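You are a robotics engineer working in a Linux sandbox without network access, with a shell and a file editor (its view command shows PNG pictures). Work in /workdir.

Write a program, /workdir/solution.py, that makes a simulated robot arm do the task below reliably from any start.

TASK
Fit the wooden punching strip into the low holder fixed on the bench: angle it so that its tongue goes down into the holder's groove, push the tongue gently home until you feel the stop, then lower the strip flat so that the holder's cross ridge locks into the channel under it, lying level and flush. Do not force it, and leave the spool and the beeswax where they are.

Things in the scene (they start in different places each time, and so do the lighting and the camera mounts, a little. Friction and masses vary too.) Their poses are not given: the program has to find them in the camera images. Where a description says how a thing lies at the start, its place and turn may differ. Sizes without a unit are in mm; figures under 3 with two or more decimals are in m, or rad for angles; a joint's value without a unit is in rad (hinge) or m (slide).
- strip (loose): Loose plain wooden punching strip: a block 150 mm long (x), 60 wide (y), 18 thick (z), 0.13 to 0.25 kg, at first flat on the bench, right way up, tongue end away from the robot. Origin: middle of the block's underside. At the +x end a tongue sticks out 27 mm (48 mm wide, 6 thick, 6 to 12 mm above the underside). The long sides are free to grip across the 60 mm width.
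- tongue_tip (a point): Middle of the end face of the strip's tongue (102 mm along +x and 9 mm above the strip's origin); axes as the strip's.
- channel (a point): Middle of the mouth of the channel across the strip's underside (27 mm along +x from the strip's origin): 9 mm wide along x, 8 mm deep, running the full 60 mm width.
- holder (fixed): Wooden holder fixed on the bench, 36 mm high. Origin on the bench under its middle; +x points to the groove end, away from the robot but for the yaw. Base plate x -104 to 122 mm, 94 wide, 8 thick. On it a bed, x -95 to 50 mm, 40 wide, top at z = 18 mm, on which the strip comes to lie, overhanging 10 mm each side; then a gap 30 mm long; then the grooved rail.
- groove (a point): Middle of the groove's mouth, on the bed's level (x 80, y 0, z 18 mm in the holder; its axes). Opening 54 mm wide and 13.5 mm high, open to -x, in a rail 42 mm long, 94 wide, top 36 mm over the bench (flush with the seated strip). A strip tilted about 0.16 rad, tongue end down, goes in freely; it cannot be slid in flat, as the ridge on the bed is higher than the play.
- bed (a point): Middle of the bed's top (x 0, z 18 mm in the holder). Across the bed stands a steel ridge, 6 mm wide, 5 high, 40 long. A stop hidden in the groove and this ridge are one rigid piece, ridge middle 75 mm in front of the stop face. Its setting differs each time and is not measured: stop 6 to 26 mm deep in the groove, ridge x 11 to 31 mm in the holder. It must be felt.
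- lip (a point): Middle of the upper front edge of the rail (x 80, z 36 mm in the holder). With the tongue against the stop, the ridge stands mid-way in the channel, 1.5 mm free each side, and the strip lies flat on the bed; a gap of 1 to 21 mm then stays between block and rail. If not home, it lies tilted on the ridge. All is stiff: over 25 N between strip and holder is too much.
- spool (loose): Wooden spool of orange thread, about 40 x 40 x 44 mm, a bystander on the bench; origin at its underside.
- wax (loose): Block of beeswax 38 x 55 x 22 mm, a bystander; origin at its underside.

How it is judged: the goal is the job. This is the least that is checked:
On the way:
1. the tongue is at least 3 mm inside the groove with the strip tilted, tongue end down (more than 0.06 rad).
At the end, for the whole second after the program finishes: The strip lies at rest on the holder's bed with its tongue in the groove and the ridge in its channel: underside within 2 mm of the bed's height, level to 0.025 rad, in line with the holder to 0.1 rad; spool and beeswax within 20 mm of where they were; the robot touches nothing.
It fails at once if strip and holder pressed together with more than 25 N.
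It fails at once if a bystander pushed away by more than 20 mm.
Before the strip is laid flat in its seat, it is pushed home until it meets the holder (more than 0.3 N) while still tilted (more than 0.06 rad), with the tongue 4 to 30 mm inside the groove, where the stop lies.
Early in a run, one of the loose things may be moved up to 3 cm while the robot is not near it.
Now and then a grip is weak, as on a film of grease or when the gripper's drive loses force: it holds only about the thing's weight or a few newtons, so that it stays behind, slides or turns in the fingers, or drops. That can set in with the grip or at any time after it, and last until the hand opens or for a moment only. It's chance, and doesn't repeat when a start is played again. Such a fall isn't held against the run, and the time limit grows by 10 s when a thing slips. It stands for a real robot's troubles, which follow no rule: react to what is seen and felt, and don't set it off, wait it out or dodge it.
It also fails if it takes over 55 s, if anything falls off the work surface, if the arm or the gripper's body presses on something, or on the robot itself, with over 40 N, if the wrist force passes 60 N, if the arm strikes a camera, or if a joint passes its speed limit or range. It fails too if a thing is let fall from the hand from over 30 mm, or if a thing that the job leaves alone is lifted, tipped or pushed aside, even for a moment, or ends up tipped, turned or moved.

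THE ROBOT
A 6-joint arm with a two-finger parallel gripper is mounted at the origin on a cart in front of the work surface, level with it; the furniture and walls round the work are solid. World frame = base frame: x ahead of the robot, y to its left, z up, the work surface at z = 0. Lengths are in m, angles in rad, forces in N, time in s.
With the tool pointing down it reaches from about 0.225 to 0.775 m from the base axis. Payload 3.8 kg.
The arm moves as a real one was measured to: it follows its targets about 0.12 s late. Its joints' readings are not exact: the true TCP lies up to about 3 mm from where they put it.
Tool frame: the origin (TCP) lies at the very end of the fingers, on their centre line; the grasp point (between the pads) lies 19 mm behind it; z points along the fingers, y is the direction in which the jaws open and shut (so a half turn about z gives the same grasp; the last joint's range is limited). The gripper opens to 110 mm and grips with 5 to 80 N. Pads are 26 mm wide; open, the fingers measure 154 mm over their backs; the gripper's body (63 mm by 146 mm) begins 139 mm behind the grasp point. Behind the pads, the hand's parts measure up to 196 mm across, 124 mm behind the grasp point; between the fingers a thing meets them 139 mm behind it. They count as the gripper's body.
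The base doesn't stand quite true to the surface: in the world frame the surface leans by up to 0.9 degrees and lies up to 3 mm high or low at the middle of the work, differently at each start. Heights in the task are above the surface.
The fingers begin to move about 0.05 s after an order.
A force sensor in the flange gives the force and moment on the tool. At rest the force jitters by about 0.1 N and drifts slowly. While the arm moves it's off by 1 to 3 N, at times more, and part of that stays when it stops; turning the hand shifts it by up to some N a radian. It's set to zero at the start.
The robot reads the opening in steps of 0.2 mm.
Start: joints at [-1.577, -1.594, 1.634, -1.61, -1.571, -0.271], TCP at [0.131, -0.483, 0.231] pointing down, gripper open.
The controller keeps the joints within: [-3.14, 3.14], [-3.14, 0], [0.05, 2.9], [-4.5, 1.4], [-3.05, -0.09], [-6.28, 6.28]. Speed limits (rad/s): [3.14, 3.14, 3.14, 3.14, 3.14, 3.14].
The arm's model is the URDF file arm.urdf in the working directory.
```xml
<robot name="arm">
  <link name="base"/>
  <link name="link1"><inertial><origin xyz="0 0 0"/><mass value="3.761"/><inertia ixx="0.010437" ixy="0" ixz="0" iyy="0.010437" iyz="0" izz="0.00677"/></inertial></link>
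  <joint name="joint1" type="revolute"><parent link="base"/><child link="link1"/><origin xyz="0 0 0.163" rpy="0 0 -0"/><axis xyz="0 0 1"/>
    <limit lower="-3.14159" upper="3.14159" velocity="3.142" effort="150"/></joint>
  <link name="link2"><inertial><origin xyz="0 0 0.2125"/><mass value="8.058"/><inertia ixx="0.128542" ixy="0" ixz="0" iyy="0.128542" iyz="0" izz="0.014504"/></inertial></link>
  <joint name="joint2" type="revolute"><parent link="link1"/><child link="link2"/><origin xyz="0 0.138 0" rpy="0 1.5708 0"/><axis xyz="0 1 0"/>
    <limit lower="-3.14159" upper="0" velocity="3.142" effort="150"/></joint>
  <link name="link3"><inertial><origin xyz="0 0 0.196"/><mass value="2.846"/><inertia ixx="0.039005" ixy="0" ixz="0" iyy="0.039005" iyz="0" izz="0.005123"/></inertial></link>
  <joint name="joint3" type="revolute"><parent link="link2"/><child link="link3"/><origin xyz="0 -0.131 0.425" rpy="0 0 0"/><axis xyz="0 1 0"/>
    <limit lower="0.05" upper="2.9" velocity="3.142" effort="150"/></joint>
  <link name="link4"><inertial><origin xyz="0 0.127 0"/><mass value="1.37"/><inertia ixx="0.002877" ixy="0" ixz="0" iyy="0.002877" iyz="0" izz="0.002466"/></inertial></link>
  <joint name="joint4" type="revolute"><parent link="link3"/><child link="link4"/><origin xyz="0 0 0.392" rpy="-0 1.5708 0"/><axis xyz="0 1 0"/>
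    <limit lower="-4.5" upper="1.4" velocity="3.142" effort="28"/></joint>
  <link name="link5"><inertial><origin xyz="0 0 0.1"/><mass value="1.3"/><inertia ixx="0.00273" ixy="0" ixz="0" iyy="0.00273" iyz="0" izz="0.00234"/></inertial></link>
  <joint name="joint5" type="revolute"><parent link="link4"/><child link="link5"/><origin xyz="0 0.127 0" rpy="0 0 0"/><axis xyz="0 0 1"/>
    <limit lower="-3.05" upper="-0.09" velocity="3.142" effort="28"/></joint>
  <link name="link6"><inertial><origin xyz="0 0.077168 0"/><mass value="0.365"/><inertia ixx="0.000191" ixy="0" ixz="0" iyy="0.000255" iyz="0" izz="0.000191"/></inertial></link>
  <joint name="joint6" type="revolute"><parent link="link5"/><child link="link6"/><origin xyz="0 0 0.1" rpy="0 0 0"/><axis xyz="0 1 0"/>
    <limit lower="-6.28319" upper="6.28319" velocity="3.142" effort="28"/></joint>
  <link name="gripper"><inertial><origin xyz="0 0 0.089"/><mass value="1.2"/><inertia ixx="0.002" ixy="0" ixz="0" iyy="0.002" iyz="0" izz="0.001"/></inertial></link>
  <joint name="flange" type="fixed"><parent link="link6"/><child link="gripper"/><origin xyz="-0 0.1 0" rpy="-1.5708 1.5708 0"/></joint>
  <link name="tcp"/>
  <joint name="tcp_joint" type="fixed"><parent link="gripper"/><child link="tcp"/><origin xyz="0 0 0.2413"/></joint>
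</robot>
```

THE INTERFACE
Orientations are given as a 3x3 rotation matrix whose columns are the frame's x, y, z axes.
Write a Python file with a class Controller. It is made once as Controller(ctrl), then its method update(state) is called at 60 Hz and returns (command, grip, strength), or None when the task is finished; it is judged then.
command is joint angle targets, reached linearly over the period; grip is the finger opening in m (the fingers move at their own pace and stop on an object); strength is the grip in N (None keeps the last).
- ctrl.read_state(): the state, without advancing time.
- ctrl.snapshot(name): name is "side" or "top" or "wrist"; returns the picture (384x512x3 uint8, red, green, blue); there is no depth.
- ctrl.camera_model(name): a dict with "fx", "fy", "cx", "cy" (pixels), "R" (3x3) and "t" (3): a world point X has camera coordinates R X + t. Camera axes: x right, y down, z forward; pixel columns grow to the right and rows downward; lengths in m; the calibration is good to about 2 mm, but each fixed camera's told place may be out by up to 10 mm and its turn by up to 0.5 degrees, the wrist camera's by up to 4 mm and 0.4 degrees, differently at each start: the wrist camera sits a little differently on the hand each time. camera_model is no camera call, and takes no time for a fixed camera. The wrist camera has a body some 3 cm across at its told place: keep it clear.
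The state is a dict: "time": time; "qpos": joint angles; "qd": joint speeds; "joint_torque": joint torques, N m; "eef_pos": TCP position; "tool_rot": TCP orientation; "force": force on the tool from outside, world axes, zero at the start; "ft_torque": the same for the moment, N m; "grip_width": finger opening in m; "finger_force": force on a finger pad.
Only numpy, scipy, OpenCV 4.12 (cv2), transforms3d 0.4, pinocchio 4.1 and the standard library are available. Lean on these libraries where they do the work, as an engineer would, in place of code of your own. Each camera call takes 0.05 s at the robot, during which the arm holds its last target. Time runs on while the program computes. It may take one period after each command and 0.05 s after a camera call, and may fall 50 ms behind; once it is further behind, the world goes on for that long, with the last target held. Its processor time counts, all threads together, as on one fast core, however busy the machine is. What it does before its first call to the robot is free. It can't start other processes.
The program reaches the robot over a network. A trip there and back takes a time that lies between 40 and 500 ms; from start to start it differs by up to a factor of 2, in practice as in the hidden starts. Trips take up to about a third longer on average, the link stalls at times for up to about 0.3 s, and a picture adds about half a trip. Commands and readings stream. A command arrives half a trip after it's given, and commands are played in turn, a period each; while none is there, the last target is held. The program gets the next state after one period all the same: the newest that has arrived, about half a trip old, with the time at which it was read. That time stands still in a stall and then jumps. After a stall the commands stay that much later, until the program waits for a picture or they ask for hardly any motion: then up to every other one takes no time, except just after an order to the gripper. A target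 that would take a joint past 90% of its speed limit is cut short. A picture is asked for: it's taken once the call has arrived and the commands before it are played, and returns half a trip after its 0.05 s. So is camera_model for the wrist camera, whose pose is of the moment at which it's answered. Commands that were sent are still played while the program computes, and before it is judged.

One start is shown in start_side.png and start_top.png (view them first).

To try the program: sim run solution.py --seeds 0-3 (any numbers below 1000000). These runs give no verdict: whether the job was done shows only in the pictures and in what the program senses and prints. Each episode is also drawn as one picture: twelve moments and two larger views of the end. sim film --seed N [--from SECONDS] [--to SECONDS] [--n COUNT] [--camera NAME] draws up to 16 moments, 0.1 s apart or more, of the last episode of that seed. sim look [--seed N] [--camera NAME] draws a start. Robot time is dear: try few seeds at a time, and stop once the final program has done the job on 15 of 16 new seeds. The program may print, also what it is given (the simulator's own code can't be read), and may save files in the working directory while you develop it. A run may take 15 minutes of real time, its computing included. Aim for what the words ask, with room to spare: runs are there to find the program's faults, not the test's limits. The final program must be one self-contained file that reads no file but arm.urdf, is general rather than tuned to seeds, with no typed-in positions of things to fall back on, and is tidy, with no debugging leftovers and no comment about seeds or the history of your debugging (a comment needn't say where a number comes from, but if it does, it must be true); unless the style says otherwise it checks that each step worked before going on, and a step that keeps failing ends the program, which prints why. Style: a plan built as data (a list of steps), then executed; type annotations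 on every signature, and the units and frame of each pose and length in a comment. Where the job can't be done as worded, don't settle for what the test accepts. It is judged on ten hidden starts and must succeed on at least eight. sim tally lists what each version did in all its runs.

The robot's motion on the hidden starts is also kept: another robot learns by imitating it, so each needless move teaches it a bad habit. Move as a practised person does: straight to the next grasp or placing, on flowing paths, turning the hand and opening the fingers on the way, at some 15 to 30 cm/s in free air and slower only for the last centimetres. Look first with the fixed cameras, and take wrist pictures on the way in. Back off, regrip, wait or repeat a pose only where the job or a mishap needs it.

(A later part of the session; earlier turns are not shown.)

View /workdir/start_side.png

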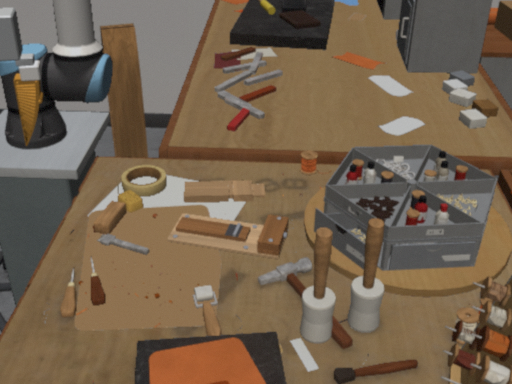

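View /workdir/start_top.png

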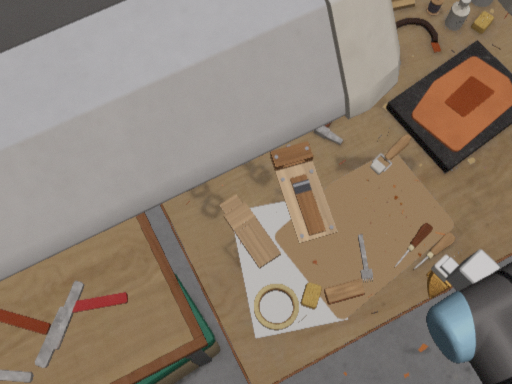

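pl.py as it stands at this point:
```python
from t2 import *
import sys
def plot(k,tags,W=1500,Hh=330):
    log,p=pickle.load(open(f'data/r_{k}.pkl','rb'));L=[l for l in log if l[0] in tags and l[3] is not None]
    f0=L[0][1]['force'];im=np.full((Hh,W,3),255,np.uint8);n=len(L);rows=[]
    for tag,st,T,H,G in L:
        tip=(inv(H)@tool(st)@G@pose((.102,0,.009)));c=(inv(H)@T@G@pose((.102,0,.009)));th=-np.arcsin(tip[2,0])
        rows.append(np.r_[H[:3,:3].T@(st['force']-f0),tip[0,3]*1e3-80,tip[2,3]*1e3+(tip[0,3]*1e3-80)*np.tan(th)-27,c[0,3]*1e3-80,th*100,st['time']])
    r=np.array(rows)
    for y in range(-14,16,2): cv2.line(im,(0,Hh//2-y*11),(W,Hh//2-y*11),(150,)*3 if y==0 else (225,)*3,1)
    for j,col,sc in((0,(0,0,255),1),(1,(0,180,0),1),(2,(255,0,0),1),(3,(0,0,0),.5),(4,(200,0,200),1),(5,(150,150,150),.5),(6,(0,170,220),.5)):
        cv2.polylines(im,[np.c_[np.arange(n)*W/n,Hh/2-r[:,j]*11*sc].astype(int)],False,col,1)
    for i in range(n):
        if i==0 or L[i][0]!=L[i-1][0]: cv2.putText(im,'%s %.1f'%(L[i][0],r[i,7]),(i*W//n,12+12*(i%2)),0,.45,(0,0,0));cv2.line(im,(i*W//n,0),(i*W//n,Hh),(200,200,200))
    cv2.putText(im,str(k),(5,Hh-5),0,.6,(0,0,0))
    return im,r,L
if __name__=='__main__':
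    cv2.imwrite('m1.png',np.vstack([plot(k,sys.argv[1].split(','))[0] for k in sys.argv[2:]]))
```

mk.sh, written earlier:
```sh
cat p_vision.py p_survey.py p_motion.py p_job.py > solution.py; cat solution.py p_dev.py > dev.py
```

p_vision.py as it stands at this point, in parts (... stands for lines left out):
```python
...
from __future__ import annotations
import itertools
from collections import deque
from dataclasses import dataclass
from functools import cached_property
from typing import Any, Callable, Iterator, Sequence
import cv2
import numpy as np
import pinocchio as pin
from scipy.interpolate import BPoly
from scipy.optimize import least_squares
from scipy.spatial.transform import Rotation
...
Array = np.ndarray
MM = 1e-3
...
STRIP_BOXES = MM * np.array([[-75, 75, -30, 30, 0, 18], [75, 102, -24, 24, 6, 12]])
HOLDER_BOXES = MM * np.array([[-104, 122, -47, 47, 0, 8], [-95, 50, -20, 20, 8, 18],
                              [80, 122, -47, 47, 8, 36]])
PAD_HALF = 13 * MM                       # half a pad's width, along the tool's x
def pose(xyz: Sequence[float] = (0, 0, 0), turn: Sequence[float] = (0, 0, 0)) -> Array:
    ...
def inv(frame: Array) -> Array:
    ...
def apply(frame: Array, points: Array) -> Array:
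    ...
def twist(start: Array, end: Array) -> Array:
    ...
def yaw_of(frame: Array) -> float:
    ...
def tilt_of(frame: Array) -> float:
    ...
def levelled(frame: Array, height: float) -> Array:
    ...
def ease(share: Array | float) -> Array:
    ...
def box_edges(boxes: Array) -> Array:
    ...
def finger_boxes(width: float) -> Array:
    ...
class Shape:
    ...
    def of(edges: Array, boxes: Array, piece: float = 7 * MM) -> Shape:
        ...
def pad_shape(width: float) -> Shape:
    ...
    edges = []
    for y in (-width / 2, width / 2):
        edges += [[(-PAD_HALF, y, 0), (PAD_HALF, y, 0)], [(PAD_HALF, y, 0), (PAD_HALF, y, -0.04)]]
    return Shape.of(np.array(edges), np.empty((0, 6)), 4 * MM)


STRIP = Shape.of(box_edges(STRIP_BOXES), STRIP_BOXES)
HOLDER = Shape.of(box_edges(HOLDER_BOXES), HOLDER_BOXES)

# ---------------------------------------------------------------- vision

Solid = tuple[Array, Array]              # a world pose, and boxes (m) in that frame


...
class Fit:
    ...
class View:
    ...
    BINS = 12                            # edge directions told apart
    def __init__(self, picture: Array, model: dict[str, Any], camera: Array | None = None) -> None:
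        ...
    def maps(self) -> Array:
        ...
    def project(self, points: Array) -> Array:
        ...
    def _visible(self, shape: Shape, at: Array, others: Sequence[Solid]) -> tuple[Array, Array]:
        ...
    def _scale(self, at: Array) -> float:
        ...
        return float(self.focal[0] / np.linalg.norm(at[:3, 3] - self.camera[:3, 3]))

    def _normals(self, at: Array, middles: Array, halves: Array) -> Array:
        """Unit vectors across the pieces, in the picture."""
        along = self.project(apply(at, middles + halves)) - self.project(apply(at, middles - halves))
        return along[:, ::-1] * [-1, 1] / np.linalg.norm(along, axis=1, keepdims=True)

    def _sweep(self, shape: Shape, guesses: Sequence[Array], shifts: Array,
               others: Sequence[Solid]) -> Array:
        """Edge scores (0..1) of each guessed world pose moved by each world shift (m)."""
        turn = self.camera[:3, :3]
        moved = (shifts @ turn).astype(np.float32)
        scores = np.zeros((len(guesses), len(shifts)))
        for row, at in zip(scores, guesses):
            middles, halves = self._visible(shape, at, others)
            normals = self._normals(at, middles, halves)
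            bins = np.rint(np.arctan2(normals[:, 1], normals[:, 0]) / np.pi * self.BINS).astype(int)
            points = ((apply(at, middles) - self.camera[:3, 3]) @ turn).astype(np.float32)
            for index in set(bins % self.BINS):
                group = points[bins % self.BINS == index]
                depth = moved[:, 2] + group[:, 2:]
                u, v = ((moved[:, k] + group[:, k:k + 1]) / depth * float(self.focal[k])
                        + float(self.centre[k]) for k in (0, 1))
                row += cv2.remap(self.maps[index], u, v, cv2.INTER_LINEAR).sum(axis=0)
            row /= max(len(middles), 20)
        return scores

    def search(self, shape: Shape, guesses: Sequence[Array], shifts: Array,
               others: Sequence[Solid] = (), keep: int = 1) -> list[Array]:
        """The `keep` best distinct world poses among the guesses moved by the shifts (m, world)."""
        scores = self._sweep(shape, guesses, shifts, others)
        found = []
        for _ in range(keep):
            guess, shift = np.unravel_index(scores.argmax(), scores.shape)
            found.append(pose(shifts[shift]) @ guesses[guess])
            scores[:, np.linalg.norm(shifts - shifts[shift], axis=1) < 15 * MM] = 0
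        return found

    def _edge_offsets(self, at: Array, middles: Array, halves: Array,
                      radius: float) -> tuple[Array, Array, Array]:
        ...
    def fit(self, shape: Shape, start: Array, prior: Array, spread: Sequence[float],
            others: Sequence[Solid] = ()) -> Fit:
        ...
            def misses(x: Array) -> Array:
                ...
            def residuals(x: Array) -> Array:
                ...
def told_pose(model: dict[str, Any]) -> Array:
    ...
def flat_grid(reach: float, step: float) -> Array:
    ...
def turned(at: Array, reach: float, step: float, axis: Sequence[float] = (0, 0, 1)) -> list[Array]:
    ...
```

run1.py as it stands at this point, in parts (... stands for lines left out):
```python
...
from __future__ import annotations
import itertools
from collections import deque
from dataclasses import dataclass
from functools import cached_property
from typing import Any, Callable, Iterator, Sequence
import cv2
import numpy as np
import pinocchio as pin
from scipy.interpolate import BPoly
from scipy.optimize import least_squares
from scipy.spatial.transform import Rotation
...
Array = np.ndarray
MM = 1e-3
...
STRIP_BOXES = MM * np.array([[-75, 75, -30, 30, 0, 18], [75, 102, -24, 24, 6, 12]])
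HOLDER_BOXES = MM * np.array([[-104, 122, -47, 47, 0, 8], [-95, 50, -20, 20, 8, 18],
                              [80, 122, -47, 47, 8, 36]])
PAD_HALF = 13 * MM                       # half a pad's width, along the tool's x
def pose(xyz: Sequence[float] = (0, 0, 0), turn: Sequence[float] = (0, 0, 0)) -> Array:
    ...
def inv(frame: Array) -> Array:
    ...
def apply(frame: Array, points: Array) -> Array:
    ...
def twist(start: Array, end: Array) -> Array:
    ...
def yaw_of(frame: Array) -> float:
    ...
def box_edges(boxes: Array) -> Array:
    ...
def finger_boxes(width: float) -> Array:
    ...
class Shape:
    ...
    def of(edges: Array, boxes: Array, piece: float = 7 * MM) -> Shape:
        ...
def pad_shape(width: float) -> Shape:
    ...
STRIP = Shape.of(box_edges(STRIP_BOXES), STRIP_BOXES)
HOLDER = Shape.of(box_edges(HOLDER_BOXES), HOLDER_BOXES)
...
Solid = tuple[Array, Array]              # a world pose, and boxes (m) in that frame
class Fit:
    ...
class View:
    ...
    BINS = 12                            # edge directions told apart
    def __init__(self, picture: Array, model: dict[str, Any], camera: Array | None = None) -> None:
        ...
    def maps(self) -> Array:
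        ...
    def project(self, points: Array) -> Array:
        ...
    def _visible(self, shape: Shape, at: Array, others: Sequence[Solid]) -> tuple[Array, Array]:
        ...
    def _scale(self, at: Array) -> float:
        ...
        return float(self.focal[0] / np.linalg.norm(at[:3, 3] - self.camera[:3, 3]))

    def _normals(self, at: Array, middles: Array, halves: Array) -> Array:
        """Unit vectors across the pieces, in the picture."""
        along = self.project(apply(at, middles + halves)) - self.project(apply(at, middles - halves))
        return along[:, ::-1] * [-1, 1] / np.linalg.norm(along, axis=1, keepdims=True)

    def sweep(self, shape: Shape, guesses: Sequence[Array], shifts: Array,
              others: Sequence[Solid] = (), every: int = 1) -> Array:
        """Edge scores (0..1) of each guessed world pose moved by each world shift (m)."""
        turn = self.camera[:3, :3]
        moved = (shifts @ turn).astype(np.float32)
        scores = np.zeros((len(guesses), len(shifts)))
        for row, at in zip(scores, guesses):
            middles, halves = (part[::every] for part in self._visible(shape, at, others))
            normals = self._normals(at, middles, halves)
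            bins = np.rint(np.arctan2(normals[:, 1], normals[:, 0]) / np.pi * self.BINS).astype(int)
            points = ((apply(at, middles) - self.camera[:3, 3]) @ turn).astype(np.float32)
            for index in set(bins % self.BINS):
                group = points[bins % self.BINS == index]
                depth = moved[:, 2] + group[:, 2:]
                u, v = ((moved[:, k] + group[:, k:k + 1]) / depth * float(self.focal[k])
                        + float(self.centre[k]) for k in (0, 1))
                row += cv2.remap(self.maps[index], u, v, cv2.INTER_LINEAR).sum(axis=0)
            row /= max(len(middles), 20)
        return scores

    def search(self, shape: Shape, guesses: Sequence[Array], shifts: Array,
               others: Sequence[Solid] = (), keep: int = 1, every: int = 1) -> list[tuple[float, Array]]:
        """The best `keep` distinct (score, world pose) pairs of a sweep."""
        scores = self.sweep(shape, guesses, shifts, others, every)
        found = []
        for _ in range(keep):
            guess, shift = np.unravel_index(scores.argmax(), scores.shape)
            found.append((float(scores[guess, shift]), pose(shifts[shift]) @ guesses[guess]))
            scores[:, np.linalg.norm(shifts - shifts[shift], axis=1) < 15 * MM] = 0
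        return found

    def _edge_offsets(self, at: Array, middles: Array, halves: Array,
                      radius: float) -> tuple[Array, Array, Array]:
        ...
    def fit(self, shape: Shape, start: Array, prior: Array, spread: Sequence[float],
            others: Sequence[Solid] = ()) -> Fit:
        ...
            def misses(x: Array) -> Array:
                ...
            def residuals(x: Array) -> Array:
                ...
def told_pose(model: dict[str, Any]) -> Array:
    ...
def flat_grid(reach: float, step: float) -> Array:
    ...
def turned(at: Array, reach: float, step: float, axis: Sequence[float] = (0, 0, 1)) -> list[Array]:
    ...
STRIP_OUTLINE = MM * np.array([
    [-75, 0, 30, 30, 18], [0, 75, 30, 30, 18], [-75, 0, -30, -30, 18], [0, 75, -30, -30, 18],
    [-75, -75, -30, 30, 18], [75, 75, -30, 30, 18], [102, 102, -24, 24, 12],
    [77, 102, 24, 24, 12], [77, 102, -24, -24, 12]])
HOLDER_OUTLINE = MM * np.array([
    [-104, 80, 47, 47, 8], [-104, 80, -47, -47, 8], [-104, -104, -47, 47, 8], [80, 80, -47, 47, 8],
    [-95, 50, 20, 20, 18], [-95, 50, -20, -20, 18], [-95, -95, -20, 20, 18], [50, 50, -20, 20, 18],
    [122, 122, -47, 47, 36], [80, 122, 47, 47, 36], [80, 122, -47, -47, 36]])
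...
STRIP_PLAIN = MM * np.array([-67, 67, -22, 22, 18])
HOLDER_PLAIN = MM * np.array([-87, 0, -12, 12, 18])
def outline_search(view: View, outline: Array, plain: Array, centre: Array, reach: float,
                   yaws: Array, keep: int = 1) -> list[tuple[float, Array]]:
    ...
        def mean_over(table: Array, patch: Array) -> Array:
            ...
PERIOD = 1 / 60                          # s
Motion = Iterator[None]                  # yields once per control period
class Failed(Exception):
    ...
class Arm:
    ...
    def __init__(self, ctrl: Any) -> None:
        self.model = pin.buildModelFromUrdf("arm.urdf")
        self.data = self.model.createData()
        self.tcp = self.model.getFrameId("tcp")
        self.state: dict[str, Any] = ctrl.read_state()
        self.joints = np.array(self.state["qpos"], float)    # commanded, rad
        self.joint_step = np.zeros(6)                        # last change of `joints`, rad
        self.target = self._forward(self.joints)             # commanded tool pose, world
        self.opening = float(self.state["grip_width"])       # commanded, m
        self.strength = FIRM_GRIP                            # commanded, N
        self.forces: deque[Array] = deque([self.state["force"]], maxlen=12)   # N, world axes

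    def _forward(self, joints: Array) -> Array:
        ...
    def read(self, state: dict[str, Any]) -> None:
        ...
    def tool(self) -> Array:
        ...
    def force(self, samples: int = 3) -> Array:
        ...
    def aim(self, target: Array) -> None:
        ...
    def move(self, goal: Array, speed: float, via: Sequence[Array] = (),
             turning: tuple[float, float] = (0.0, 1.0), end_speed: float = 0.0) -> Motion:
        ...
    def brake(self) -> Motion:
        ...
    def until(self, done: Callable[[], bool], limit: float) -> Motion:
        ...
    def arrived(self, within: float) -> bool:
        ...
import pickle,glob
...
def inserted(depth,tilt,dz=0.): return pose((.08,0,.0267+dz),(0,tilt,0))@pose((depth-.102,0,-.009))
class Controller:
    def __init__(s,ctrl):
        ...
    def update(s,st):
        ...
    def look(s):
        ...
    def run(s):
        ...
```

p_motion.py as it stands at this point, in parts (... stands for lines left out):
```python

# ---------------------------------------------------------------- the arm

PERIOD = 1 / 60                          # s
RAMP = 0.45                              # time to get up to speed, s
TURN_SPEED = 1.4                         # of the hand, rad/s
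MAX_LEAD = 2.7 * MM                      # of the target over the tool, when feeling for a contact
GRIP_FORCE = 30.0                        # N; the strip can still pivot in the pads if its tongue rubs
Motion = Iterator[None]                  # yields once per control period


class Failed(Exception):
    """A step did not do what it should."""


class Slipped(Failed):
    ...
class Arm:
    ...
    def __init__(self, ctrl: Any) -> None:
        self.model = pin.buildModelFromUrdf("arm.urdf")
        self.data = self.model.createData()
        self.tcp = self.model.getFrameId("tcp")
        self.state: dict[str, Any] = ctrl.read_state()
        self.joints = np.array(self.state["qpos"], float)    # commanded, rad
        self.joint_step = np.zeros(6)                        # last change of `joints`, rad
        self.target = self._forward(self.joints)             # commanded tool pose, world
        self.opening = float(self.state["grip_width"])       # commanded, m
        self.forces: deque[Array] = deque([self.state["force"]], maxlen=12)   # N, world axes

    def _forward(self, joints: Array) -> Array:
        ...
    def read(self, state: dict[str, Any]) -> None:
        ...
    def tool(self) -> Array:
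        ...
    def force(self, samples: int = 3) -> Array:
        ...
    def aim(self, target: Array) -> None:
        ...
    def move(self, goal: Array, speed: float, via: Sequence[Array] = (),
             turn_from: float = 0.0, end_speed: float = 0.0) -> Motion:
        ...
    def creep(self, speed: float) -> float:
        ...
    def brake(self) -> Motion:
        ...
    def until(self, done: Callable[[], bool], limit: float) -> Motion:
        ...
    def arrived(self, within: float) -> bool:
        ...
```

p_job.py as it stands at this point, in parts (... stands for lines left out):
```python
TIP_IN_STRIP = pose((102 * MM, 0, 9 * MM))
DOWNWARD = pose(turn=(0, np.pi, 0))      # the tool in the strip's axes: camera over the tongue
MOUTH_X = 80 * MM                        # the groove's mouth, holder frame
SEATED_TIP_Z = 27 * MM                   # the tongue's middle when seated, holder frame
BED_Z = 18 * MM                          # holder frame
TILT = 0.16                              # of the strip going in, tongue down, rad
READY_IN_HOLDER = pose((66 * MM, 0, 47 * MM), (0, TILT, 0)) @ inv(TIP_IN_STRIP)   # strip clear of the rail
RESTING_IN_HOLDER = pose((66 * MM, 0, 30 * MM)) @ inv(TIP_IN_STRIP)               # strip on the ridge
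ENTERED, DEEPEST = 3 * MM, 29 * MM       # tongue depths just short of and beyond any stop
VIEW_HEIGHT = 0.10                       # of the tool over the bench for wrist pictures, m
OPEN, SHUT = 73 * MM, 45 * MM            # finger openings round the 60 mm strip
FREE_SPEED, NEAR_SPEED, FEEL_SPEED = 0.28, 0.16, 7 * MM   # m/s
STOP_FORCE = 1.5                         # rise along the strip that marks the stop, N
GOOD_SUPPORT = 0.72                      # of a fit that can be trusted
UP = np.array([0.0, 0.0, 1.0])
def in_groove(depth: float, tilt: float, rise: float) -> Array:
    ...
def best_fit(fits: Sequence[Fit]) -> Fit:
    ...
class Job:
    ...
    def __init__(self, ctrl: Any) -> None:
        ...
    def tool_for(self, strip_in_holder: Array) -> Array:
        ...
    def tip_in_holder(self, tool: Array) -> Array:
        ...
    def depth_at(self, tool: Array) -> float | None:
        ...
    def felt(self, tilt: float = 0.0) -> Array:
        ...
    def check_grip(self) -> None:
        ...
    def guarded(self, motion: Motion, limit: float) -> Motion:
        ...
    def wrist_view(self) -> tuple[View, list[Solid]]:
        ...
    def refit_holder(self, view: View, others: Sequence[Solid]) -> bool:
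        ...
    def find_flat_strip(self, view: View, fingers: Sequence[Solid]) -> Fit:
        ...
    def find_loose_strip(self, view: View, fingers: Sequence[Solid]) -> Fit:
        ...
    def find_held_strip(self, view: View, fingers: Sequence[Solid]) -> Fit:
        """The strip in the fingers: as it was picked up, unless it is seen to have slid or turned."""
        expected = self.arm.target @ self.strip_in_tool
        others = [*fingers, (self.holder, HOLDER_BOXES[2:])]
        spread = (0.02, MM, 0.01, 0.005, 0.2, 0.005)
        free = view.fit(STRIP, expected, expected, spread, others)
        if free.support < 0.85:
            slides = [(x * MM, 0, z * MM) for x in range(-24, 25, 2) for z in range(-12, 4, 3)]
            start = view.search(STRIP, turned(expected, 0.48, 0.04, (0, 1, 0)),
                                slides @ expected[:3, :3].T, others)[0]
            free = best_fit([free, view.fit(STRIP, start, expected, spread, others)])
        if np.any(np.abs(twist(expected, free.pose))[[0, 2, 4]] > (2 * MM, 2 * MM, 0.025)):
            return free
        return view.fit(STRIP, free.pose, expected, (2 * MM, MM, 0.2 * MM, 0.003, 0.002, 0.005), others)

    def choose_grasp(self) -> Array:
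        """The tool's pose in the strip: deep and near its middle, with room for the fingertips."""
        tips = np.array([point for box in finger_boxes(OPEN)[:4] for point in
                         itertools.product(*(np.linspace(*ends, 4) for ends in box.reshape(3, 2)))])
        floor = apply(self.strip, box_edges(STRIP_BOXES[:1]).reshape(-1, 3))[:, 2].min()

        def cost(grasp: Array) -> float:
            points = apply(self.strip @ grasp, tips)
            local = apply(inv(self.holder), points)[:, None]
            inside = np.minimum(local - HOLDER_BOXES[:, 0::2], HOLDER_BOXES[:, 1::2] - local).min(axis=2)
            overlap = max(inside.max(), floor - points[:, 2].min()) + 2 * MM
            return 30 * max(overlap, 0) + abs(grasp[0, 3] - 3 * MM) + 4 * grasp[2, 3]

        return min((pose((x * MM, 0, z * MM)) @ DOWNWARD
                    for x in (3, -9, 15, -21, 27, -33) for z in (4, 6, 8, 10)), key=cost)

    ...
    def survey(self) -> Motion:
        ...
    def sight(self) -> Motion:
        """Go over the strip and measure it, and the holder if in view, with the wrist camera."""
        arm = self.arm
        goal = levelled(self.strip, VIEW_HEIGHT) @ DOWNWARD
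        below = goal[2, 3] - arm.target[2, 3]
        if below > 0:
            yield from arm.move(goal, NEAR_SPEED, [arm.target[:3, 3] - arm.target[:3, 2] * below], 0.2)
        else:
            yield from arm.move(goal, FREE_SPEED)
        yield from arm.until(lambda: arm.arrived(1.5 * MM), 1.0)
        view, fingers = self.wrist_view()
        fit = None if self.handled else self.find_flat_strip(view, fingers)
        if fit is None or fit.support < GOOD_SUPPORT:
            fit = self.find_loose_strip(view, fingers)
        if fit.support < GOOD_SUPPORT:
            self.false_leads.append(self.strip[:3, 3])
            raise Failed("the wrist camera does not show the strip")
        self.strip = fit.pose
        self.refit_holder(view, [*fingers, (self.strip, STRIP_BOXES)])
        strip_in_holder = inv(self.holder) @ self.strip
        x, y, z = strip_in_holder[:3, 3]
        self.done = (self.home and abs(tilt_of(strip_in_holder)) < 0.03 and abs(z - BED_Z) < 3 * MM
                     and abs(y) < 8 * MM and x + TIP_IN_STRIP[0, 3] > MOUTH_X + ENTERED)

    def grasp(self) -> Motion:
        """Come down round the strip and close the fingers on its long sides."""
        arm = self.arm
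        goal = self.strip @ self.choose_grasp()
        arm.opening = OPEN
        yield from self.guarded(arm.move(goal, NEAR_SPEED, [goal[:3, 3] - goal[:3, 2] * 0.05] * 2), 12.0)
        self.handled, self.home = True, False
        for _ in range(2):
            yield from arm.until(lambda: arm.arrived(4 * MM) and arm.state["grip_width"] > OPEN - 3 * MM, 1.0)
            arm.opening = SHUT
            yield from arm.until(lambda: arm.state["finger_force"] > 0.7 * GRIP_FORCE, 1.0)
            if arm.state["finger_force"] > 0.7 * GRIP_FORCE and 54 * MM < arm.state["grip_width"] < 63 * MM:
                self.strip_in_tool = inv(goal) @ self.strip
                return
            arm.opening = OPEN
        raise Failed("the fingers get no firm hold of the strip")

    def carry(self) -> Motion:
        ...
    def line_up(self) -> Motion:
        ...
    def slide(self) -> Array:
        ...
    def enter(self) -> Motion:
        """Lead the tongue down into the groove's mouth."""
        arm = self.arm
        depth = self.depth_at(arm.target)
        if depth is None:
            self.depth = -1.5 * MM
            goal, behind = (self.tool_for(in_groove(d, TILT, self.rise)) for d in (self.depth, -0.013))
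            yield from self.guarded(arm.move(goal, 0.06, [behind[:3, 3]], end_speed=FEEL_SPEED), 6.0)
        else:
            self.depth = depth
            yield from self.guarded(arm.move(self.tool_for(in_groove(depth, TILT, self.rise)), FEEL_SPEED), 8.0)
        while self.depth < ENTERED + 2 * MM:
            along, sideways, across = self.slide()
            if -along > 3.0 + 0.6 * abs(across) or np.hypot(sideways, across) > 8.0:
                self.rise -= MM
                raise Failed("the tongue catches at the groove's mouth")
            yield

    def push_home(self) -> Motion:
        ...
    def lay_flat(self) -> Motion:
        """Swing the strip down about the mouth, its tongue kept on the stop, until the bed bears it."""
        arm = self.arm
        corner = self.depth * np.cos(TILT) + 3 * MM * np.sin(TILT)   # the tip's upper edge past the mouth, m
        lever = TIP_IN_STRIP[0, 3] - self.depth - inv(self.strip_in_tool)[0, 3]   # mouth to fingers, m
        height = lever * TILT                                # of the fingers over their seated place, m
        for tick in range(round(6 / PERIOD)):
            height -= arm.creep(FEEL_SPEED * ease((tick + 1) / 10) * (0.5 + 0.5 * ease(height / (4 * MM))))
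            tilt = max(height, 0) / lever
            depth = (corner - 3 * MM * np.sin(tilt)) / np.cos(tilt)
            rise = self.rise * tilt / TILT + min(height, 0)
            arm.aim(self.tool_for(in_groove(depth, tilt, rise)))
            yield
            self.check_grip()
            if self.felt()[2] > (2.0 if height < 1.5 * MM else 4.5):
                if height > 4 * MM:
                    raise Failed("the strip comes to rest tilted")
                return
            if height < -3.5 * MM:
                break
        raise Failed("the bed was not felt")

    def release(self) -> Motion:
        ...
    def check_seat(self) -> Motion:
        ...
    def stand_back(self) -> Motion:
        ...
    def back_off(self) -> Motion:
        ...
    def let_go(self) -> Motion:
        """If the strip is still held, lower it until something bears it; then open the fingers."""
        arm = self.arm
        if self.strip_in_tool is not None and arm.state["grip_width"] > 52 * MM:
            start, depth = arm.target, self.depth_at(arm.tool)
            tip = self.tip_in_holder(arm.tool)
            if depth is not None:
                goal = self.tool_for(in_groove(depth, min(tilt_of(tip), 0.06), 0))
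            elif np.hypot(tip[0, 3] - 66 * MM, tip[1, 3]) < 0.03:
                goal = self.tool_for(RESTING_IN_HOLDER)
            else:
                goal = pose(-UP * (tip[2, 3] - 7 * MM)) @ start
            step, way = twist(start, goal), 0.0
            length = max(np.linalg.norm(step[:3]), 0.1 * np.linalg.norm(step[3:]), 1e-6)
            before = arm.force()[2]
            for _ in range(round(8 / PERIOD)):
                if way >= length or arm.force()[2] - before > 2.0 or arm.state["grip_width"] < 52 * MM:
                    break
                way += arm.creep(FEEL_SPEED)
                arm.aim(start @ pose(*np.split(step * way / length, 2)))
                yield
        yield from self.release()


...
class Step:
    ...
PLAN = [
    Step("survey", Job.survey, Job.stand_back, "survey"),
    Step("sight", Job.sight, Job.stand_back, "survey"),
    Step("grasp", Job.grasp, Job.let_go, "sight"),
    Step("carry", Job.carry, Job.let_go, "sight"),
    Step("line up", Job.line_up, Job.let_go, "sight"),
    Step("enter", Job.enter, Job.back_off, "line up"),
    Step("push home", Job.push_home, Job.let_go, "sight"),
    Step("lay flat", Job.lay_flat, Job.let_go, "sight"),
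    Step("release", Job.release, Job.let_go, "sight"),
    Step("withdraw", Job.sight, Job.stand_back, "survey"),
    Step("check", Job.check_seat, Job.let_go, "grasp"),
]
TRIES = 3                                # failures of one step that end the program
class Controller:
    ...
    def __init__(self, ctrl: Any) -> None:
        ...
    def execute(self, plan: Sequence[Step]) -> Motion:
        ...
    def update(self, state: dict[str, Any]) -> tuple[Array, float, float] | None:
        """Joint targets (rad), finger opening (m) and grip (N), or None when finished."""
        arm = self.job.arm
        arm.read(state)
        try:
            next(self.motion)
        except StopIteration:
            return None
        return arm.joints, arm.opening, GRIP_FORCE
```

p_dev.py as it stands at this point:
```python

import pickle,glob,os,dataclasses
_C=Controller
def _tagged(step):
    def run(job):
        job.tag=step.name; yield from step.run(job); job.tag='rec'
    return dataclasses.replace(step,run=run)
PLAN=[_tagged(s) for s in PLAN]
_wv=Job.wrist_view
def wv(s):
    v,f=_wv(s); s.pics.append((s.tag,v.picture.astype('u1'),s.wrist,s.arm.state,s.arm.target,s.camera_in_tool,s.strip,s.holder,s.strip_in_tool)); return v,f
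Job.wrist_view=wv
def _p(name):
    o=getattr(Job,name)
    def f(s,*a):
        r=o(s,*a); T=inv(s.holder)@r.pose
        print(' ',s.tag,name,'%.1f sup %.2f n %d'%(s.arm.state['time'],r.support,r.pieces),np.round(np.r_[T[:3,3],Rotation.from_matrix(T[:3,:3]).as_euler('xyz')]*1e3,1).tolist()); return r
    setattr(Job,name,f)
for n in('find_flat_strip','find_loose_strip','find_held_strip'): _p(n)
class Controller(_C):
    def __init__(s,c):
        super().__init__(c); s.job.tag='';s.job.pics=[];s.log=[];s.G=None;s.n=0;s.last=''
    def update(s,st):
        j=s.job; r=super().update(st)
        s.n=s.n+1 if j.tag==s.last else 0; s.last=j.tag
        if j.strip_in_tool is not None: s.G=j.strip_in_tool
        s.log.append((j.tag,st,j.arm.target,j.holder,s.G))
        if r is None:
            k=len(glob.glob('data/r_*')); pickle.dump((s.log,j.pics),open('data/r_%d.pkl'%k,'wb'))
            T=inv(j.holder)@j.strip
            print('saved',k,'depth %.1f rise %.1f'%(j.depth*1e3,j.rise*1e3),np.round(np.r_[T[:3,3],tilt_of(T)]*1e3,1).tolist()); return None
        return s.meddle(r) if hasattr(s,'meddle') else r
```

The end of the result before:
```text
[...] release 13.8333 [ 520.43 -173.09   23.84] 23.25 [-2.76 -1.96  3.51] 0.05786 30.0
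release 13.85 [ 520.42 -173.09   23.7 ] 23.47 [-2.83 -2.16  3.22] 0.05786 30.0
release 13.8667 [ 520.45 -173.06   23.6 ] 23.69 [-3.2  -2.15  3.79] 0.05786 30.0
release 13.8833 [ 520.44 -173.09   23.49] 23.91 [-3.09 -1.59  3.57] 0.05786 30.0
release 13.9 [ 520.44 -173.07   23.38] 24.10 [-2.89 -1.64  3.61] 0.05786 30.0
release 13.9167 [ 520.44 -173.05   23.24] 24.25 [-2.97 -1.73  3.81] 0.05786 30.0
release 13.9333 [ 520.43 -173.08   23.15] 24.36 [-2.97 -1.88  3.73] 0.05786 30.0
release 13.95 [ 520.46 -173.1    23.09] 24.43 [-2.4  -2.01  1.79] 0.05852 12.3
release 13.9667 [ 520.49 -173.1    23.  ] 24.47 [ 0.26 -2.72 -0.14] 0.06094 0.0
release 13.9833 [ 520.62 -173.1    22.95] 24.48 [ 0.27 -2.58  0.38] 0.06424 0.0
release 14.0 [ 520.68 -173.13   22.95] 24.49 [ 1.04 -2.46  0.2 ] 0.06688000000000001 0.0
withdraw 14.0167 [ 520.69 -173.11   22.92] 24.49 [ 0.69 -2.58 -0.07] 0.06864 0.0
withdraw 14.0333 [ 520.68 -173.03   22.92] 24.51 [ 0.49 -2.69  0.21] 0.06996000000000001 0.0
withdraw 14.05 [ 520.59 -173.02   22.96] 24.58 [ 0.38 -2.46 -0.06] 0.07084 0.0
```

```bash
cd /workdir; python3 - <<'E'
def sub(f,*pairs):
    s=open(f).read()
    for a,b in pairs:
        assert s.count(a)==1,(a,s.count(a)); s=s.replace(a,b)
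    open(f,'w').write(s)
sub('p_vision.py',("def _sweep(self, shape: Shape, guesses: Sequence[Array], shifts: Array,\n               others","def sweep(self, shape: Shape, guesses: Sequence[Array], shifts: Array,\n              others"),("self._sweep(","self.sweep("),
("HOLDER = Shape.of(","STRIP_TAIL = Shape.of(MM * np.array([[(-75, -30, 18), (-75, 30, 18)]]), STRIP_BOXES, 3 * MM)\nHOLDER = Shape.of("))
sub('p_motion.py',("GRIP_FORCE = 30.0                        # N; the strip can still pivot in the pads if its tongue rubs\n",
"FIRM_GRIP = 30.0                         # N; the strip can still pivot in the pads if its tongue rubs\nLIGHT_GRIP = 8.0                         # N; the pads slide on the strip before they can press it hard\n"),
("        self.forces: deque","        self.strength = FIRM_GRIP                            # commanded, N\n        self.forces: deque"))
s=open('p_job.py').read().replace("return arm.joints, arm.opening, GRIP_FORCE","return arm.joints, arm.opening, arm.strength").replace("GRIP_FORCE","FIRM_GRIP");open('p_job.py','w').write(s)
sub('p_job.py',
("""        if np.any(np.abs(twist(expected, free.pose))[[0, 2, 4]] > (2 * MM, 2 * MM, 0.025)):
            return free
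""","""        slide, _, lift, _, turn, _ = twist(expected, free.pose)
        # Against the pale holder the strip looks a little wider, and so nearer, than it is.
        if abs(slide) > 2 * MM or not -2 * MM < lift < 5 * MM or abs(turn) > 0.04:
            return free
"""),
("    def choose_grasp(self)",'''    def gauge_seat(self, view: View, fingers: Sequence[Solid]) -> bool:
        """Whether the strip lies flat on the bed with its tongue in the groove.

        With its tongue in, it is either seated or propped on the ridge, which shows in how far
        forward its raised tail appears. Its pose is corrected accordingly.
        """
        strip_in_holder = inv(self.holder) @ self.strip
        x, y, z = (strip_in_holder @ TIP_IN_STRIP)[:3, 3] - (MOUTH_X, 0, SEATED_TIP_Z)
        if x < ENTERED or abs(y) > 8 * MM or abs(z) > 8 * MM:
            return False
        start = self.holder @ levelled(strip_in_holder, BED_Z)
        flat = view.fit(STRIP, start, start, (0.01, 0.01, 1e-5, 1e-5, 1e-5, 0.05),
                        [*fingers, (self.holder, HOLDER_BOXES[2:])])
        lip = self.holder @ pose((MOUTH_X, 0, SEATED_TIP_Z))
        propped = [lip @ pose((0, 0, 1.5 * MM), (0, tilt, 0)) @ inv(lip) @ flat.pose
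                   for tilt in np.arange(0.04, 0.11, 0.005)]
        scores = view.sweep(STRIP_TAIL, propped, np.zeros((1, 3)), fingers)[:, 0]
        seated = scores.max() < 0.45
        self.strip = flat.pose if seated else propped[scores.argmax()]
        return seated and flat.support > GOOD_SUPPORT

    def choose_grasp(self)'''),
("""        strip_in_holder = inv(self.holder) @ self.strip
        x, y, z = strip_in_holder[:3, 3]
        self.done = (self.home and abs(tilt_of(strip_in_holder)) < 0.03 and abs(z - BED_Z) < 3 * MM
                     and abs(y) < 8 * MM and x + TIP_IN_STRIP[0, 3] > MOUTH_X + ENTERED)
""","""        self.done = self.gauge_seat(view, fingers) and self.home
"""),
("""        arm.opening = OPEN
        yield from self.guarded(arm.move(goal, NEAR""","""        arm.opening, arm.strength = OPEN, FIRM_GRIP
        yield from self.guarded(arm.move(goal, NEAR"""),
("""            tilt = max(height, 0) / lever
""","""            tilt = max(height, 0) / lever
            if tilt < 0.85 * TILT:
                arm.strength = LIGHT_GRIP
"""),
("(2.0 if height < 1.5 * MM else 4.5)","(2.0 if height < 1.5 * MM else 4.0)"),
("self.rise -= MM","self.rise -= 1.3 * MM"),
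("""                way += arm.creep(FEEL_SPEED)
""","""                way += arm.creep(FEEL_SPEED)
                if length - way < 8 * MM:
                    arm.strength = LIGHT_GRIP
"""))
sub('p_dev.py',("class Controller(_C):","""_sw=View.sweep
def sw(s,shape,*a):
    r=_sw(s,shape,*a)
    if shape is STRIP_TAIL: print('   tail',r[:,0].round(2).tolist())
    return r
View.sweep=sw
class Controller(_C):"""))
E
sh mk.sh; sim run dev.py --seeds 9-14; python3 pl.py "enter,push home,lay flat,release" 10 11 12 13 14 15
```

View /workdir/m1.png

```text
seed 9: ran (30.83 s, 1.17 s of it while the program computed)
  peaks (forces smoothed over 0.04 s; joint_speed as a share of its limit): {'wrist_N': 8.29, 'joint_speed': 0.2}
  printed:
      sight find_flat_strip 2.9 sup 0.91 n 79 [-6.0, 158.3, -1.2, 0.2, -0.7, 64.2]
      line up find_held_strip 6.3 sup 0.99 n 70 [-37.2, -0.1, 54.6, -0.4, 160.8, -0.4]
      withdraw find_loose_strip 13.5 sup 0.94 n 82 [-7.7, -0.1, 20.9, -4.2, 28.2, 5.3]
       tail [0.71, 0.72, 0.73, 0.74, 0.74, 0.74, 0.73, 0.72, 0.7, 0.68, 0.64, 0.61, 0.54, 0.47, 0.4]
    13.5 s, check: the strip does not lie flat in its seat
      line up find_held_strip 16.1 sup 1.00 n 59 [-8.6, -0.1, 26.1, 1.3, 94.7, 0.3]
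      withdraw find_loose_strip 21.3 sup 0.96 n 73 [-6.9, 0.1, 20.0, 2.8, -2.8, 2.5]
       tail [0.71, 0.72, 0.73, 0.73, 0.73, 0.73, 0.73, 0.71, 0.7, 0.67, 0.64, 0.6, 0.53, 0.46, 0.39]
    21.3 s, check: the strip does not lie flat in its seat
      line up find_held_strip 23.8 sup 0.98 n 58 [-8.7, -0.1, 25.3, 1.5, 94.4, -0.7]
      withdraw find_loose_strip 29.1 sup 0.99 n 73 [-6.7, 0.2, 20.9, 14.0, -16.6, 1.5]
       tail [0.71, 0.72, 0.73, 0.73, 0.73, 0.73, 0.72, 0.71, 0.69, 0.66, 0.62, 0.58, 0.51, 0.43, 0.36]
    29.1 s, check: the strip does not lie flat in its seat
    giving up: 'check' failed 3 times
    saved 12 depth 15.0 rise -0.4 [-7.7, 0.3, 24.3, 55.0]
seed 10: ran (17.65 s, 0.5 s of it while the program computed)
  peaks (forces smoothed over 0.04 s; joint_speed as a share of its limit): {'wrist_N': 11.04, 'joint_speed': 0.43}
  printed:
      sight find_flat_strip 3.1 sup 1.00 n 84 [55.4, -168.2, -0.6, -0.6, -0.2, 673.1]
      line up find_held_strip 6.7 sup 0.81 n 69 [-36.1, -0.1, 54.6, -0.5, 160.7, -4.4]
      withdraw find_loose_strip 15.9 sup 1.00 n 69 [3.4, 1.0, 19.7, 15.0, -20.3, -0.3]
       tail [0.18, 0.11, 0.06, 0.05, 0.04, 0.04, 0.04, 0.05, 0.05, 0.07, 0.08, 0.11, 0.16, 0.22, 0.26]
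    15.9 s: the strip is seated
    saved 10 depth 25.2 rise -0.4 [2.9, 1.4, 18.0, -0.0]
seed 11: ran (34.96 s, 1.32 s of it while the program computed)
  peaks (forces smoothed over 0.04 s; joint_speed as a share of its limit): {'wrist_N': 11.3, 'joint_speed': 0.19}
  printed:
      sight find_flat_strip 3.1 sup 0.88 n 75 [41.3, 124.9, 0.0, 0.0, 0.0, 120.0]
      line up find_held_strip 6.3 sup 0.99 n 70 [-37.0, 0.2, 50.0, -2.4, 156.2, 0.7]
      withdraw find_loose_strip 14.4 sup 0.96 n 71 [1.3, -0.3, 19.2, -23.6, -4.1, -1.7]
       tail [0.15, 0.1, 0.07, 0.05, 0.06, 0.09, 0.13, 0.18, 0.24, 0.3, 0.34, 0.37, 0.4, 0.42, 0.47]
    14.4 s, check: the strip does not lie flat in its seat
      line up find_held_strip 16.7 sup 0.92 n 51 [2.2, -0.1, 20.9, -0.9, 83.2, 7.9]
    17.2 s, line up: the strip has slid or turned too far in the fingers
      sight find_loose_strip 19.1 sup 0.98 n 56 [3.8, -0.4, 19.7, -5.4, 80.8, 7.3]
       tail [0.47, 0.48, 0.47, 0.46, 0.46, 0.45, 0.43, 0.42, 0.4, 0.38, 0.35, 0.31, 0.26, 0.22, 0.18]
      line up find_held_strip 22.7 sup 0.88 n 56 [0.2, -0.1, 25.0, -1.3, 154.2, 1.3]
    23.7 s, enter: something is in the way
      line up find_held_strip 25.0 sup 1.00 n 77 [-38.5, 0.2, 54.4, -0.8, 128.0, -6.0]
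      withdraw find_loose_strip 33.2 sup 0.99 n 69 [1.4, 0.3, 18.3, 4.2, 25.3, -0.6]
       tail [0.27, 0.22, 0.15, 0.09, 0.08, 0.07, 0.07, 0.11, 0.15, 0.2, 0.24, 0.29, 0.33, 0.35, 0.37]
    33.2 s: the strip is seated
    saved 11 depth 23.1 rise -0.4 [1.6, 1.3, 18.0, 0.0]
seed 12: ran (40.75 s, 1.52 s of it while the program computed)
  peaks (forces smoothed over 0.04 s; joint_speed as a share of its limit): {'wrist_N': 8.7, 'joint_speed': 0.48}
  printed:
      sight find_flat_strip 3.0 sup 0.85 n 84 [-50.4, -143.4, -1.3, -0.6, -2.8, 552.8]
      line up find_held_strip 6.1 sup 1.00 n 68 [-36.2, -0.2, 54.6, 0.6, 160.6, 1.9]
      withdraw find_loose_strip 13.8 sup 0.99 n 71 [-4.7, 0.5, 19.9, 9.7, -7.6, -0.9]
       tail [0.59, 0.61, 0.64, 0.67, 0.69, 0.71, 0.73, 0.74, 0.75, 0.75, 0.75, 0.74, 0.73, 0.7, 0.67]
    13.8 s, check: the strip does not lie flat in its seat
      line up find_held_strip 16.1 sup 0.96 n 55 [-6.2, -0.2, 23.6, 2.5, 62.9, -0.8]
      withdraw find_loose_strip 21.9 sup 1.00 n 71 [-4.6, 0.5, 19.4, 12.4, -4.0, 2.1]
       tail [0.59, 0.62, 0.65, 0.68, 0.7, 0.72, 0.73, 0.74, 0.75, 0.75, 0.75, 0.74, 0.72, 0.69, 0.66]
    21.9 s, check: the strip does not lie flat in its seat
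      line up find_held_strip 24.3 sup 0.98 n 54 [-6.5, -0.2, 23.0, 1.1, 67.9, -1.8]
    24.6 s, line up: the strip has slid or turned too far in the fingers
      sight find_loose_strip 26.0 sup 0.97 n 90 [-7.4, -0.0, 22.8, -15.8, 75.1, 7.5]
       tail [0.73, 0.74, 0.74, 0.75, 0.74, 0.73, 0.72, 0.68, 0.64, 0.59, 0.52, 0.45, 0.36, 0.27, 0.17]
      line up find_held_strip 29.4 sup 0.93 n 57 [-7.6, -0.2, 25.7, 0.8, 101.0, -1.0]
    30.3 s, enter: something is in the way
      line up find_held_strip 31.6 sup 0.96 n 67 [-36.4, -0.1, 54.5, 0.1, 160.3, 1.0]
      withdraw find_loose_strip 39.0 sup 1.00 n 71 [-4.7, 0.8, 20.5, 20.1, -3.3, -1.6]
       tail [0.6, 0.63, 0.66, 0.69, 0.71, 0.72, 0.73, 0.74, 0.74, 0.74, 0.73, 0.72, 0.69, 0.66, 0.62]
    39.0 s, check: the strip does not lie flat in its seat
    giving up: 'check' failed 3 times
    saved 13 depth 17.0 rise -0.4 [-5.5, 1.1, 26.3, 80.0]
seed 13: ran (17.12 s, 0.57 s of it while the program computed)
  peaks (forces smoothed over 0.04 s; joint_speed as a share of its limit): {'wrist_N': 8.99, 'joint_speed': 0.37}
  printed:
      sight find_flat_strip 3.1 sup 0.97 n 78 [43.5, 146.0, -0.3, 0.0, -1.0, -541.2]
      line up find_held_strip 6.7 sup 0.90 n 70 [-36.5, 0.0, 54.6, 0.2, 161.3, 0.0]
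      withdraw find_loose_strip 15.5 sup 0.99 n 69 [4.2, -0.1, 20.4, 11.2, -11.8, -3.2]
       tail [0.35, 0.3, 0.25, 0.18, 0.11, 0.05, 0.04, 0.03, 0.02, 0.02, 0.03, 0.03, 0.03, 0.04, 0.04]
    15.5 s: the strip is seated
    saved 14 depth 26.0 rise -0.4 [4.8, 0.4, 18.0, 0.0]
seed 14: ran (15.15 s, 0.49 s of it while the program computed)
  peaks (forces smoothed over 0.04 s; joint_speed as a share of its limit): {'wrist_N': 8.29, 'joint_speed': 0.41}
  printed:
      sight find_flat_strip 3.1 sup 0.98 n 84 [17.3, -223.7, -1.6, 0.7, 1.7, 699.6]
      line up find_held_strip 6.7 sup 0.78 n 69 [-37.0, -0.2, 54.7, 0.5, 160.7, 1.6]
      withdraw find_loose_strip 13.4 sup 0.91 n 75 [-12.3, -0.1, 19.7, -5.1, -0.2, 3.0]
       tail [0.25, 0.19, 0.15, 0.13, 0.12, 0.11, 0.12, 0.11, 0.11, 0.11, 0.11, 0.1, 0.1, 0.1, 0.1]
    13.4 s: the strip is seated
    saved 15 depth 8.8 rise -0.4 [-12.8, 0.8, 18.0, 0.0]
seed 9 drawn, picture: /workdir/pics/film_17_9.png
seed 10 drawn, picture: /workdir/pics/film_17_10.png
seed 11 drawn, picture: /workdir/pics/film_17_11.png
seed 12 drawn, picture: /workdir/pics/film_17_12.png
seed 13 drawn, picture: /workdir/pics/film_17_13.png
seed 14 drawn, picture: /workdir/pics/film_17_14.png
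6 run
```

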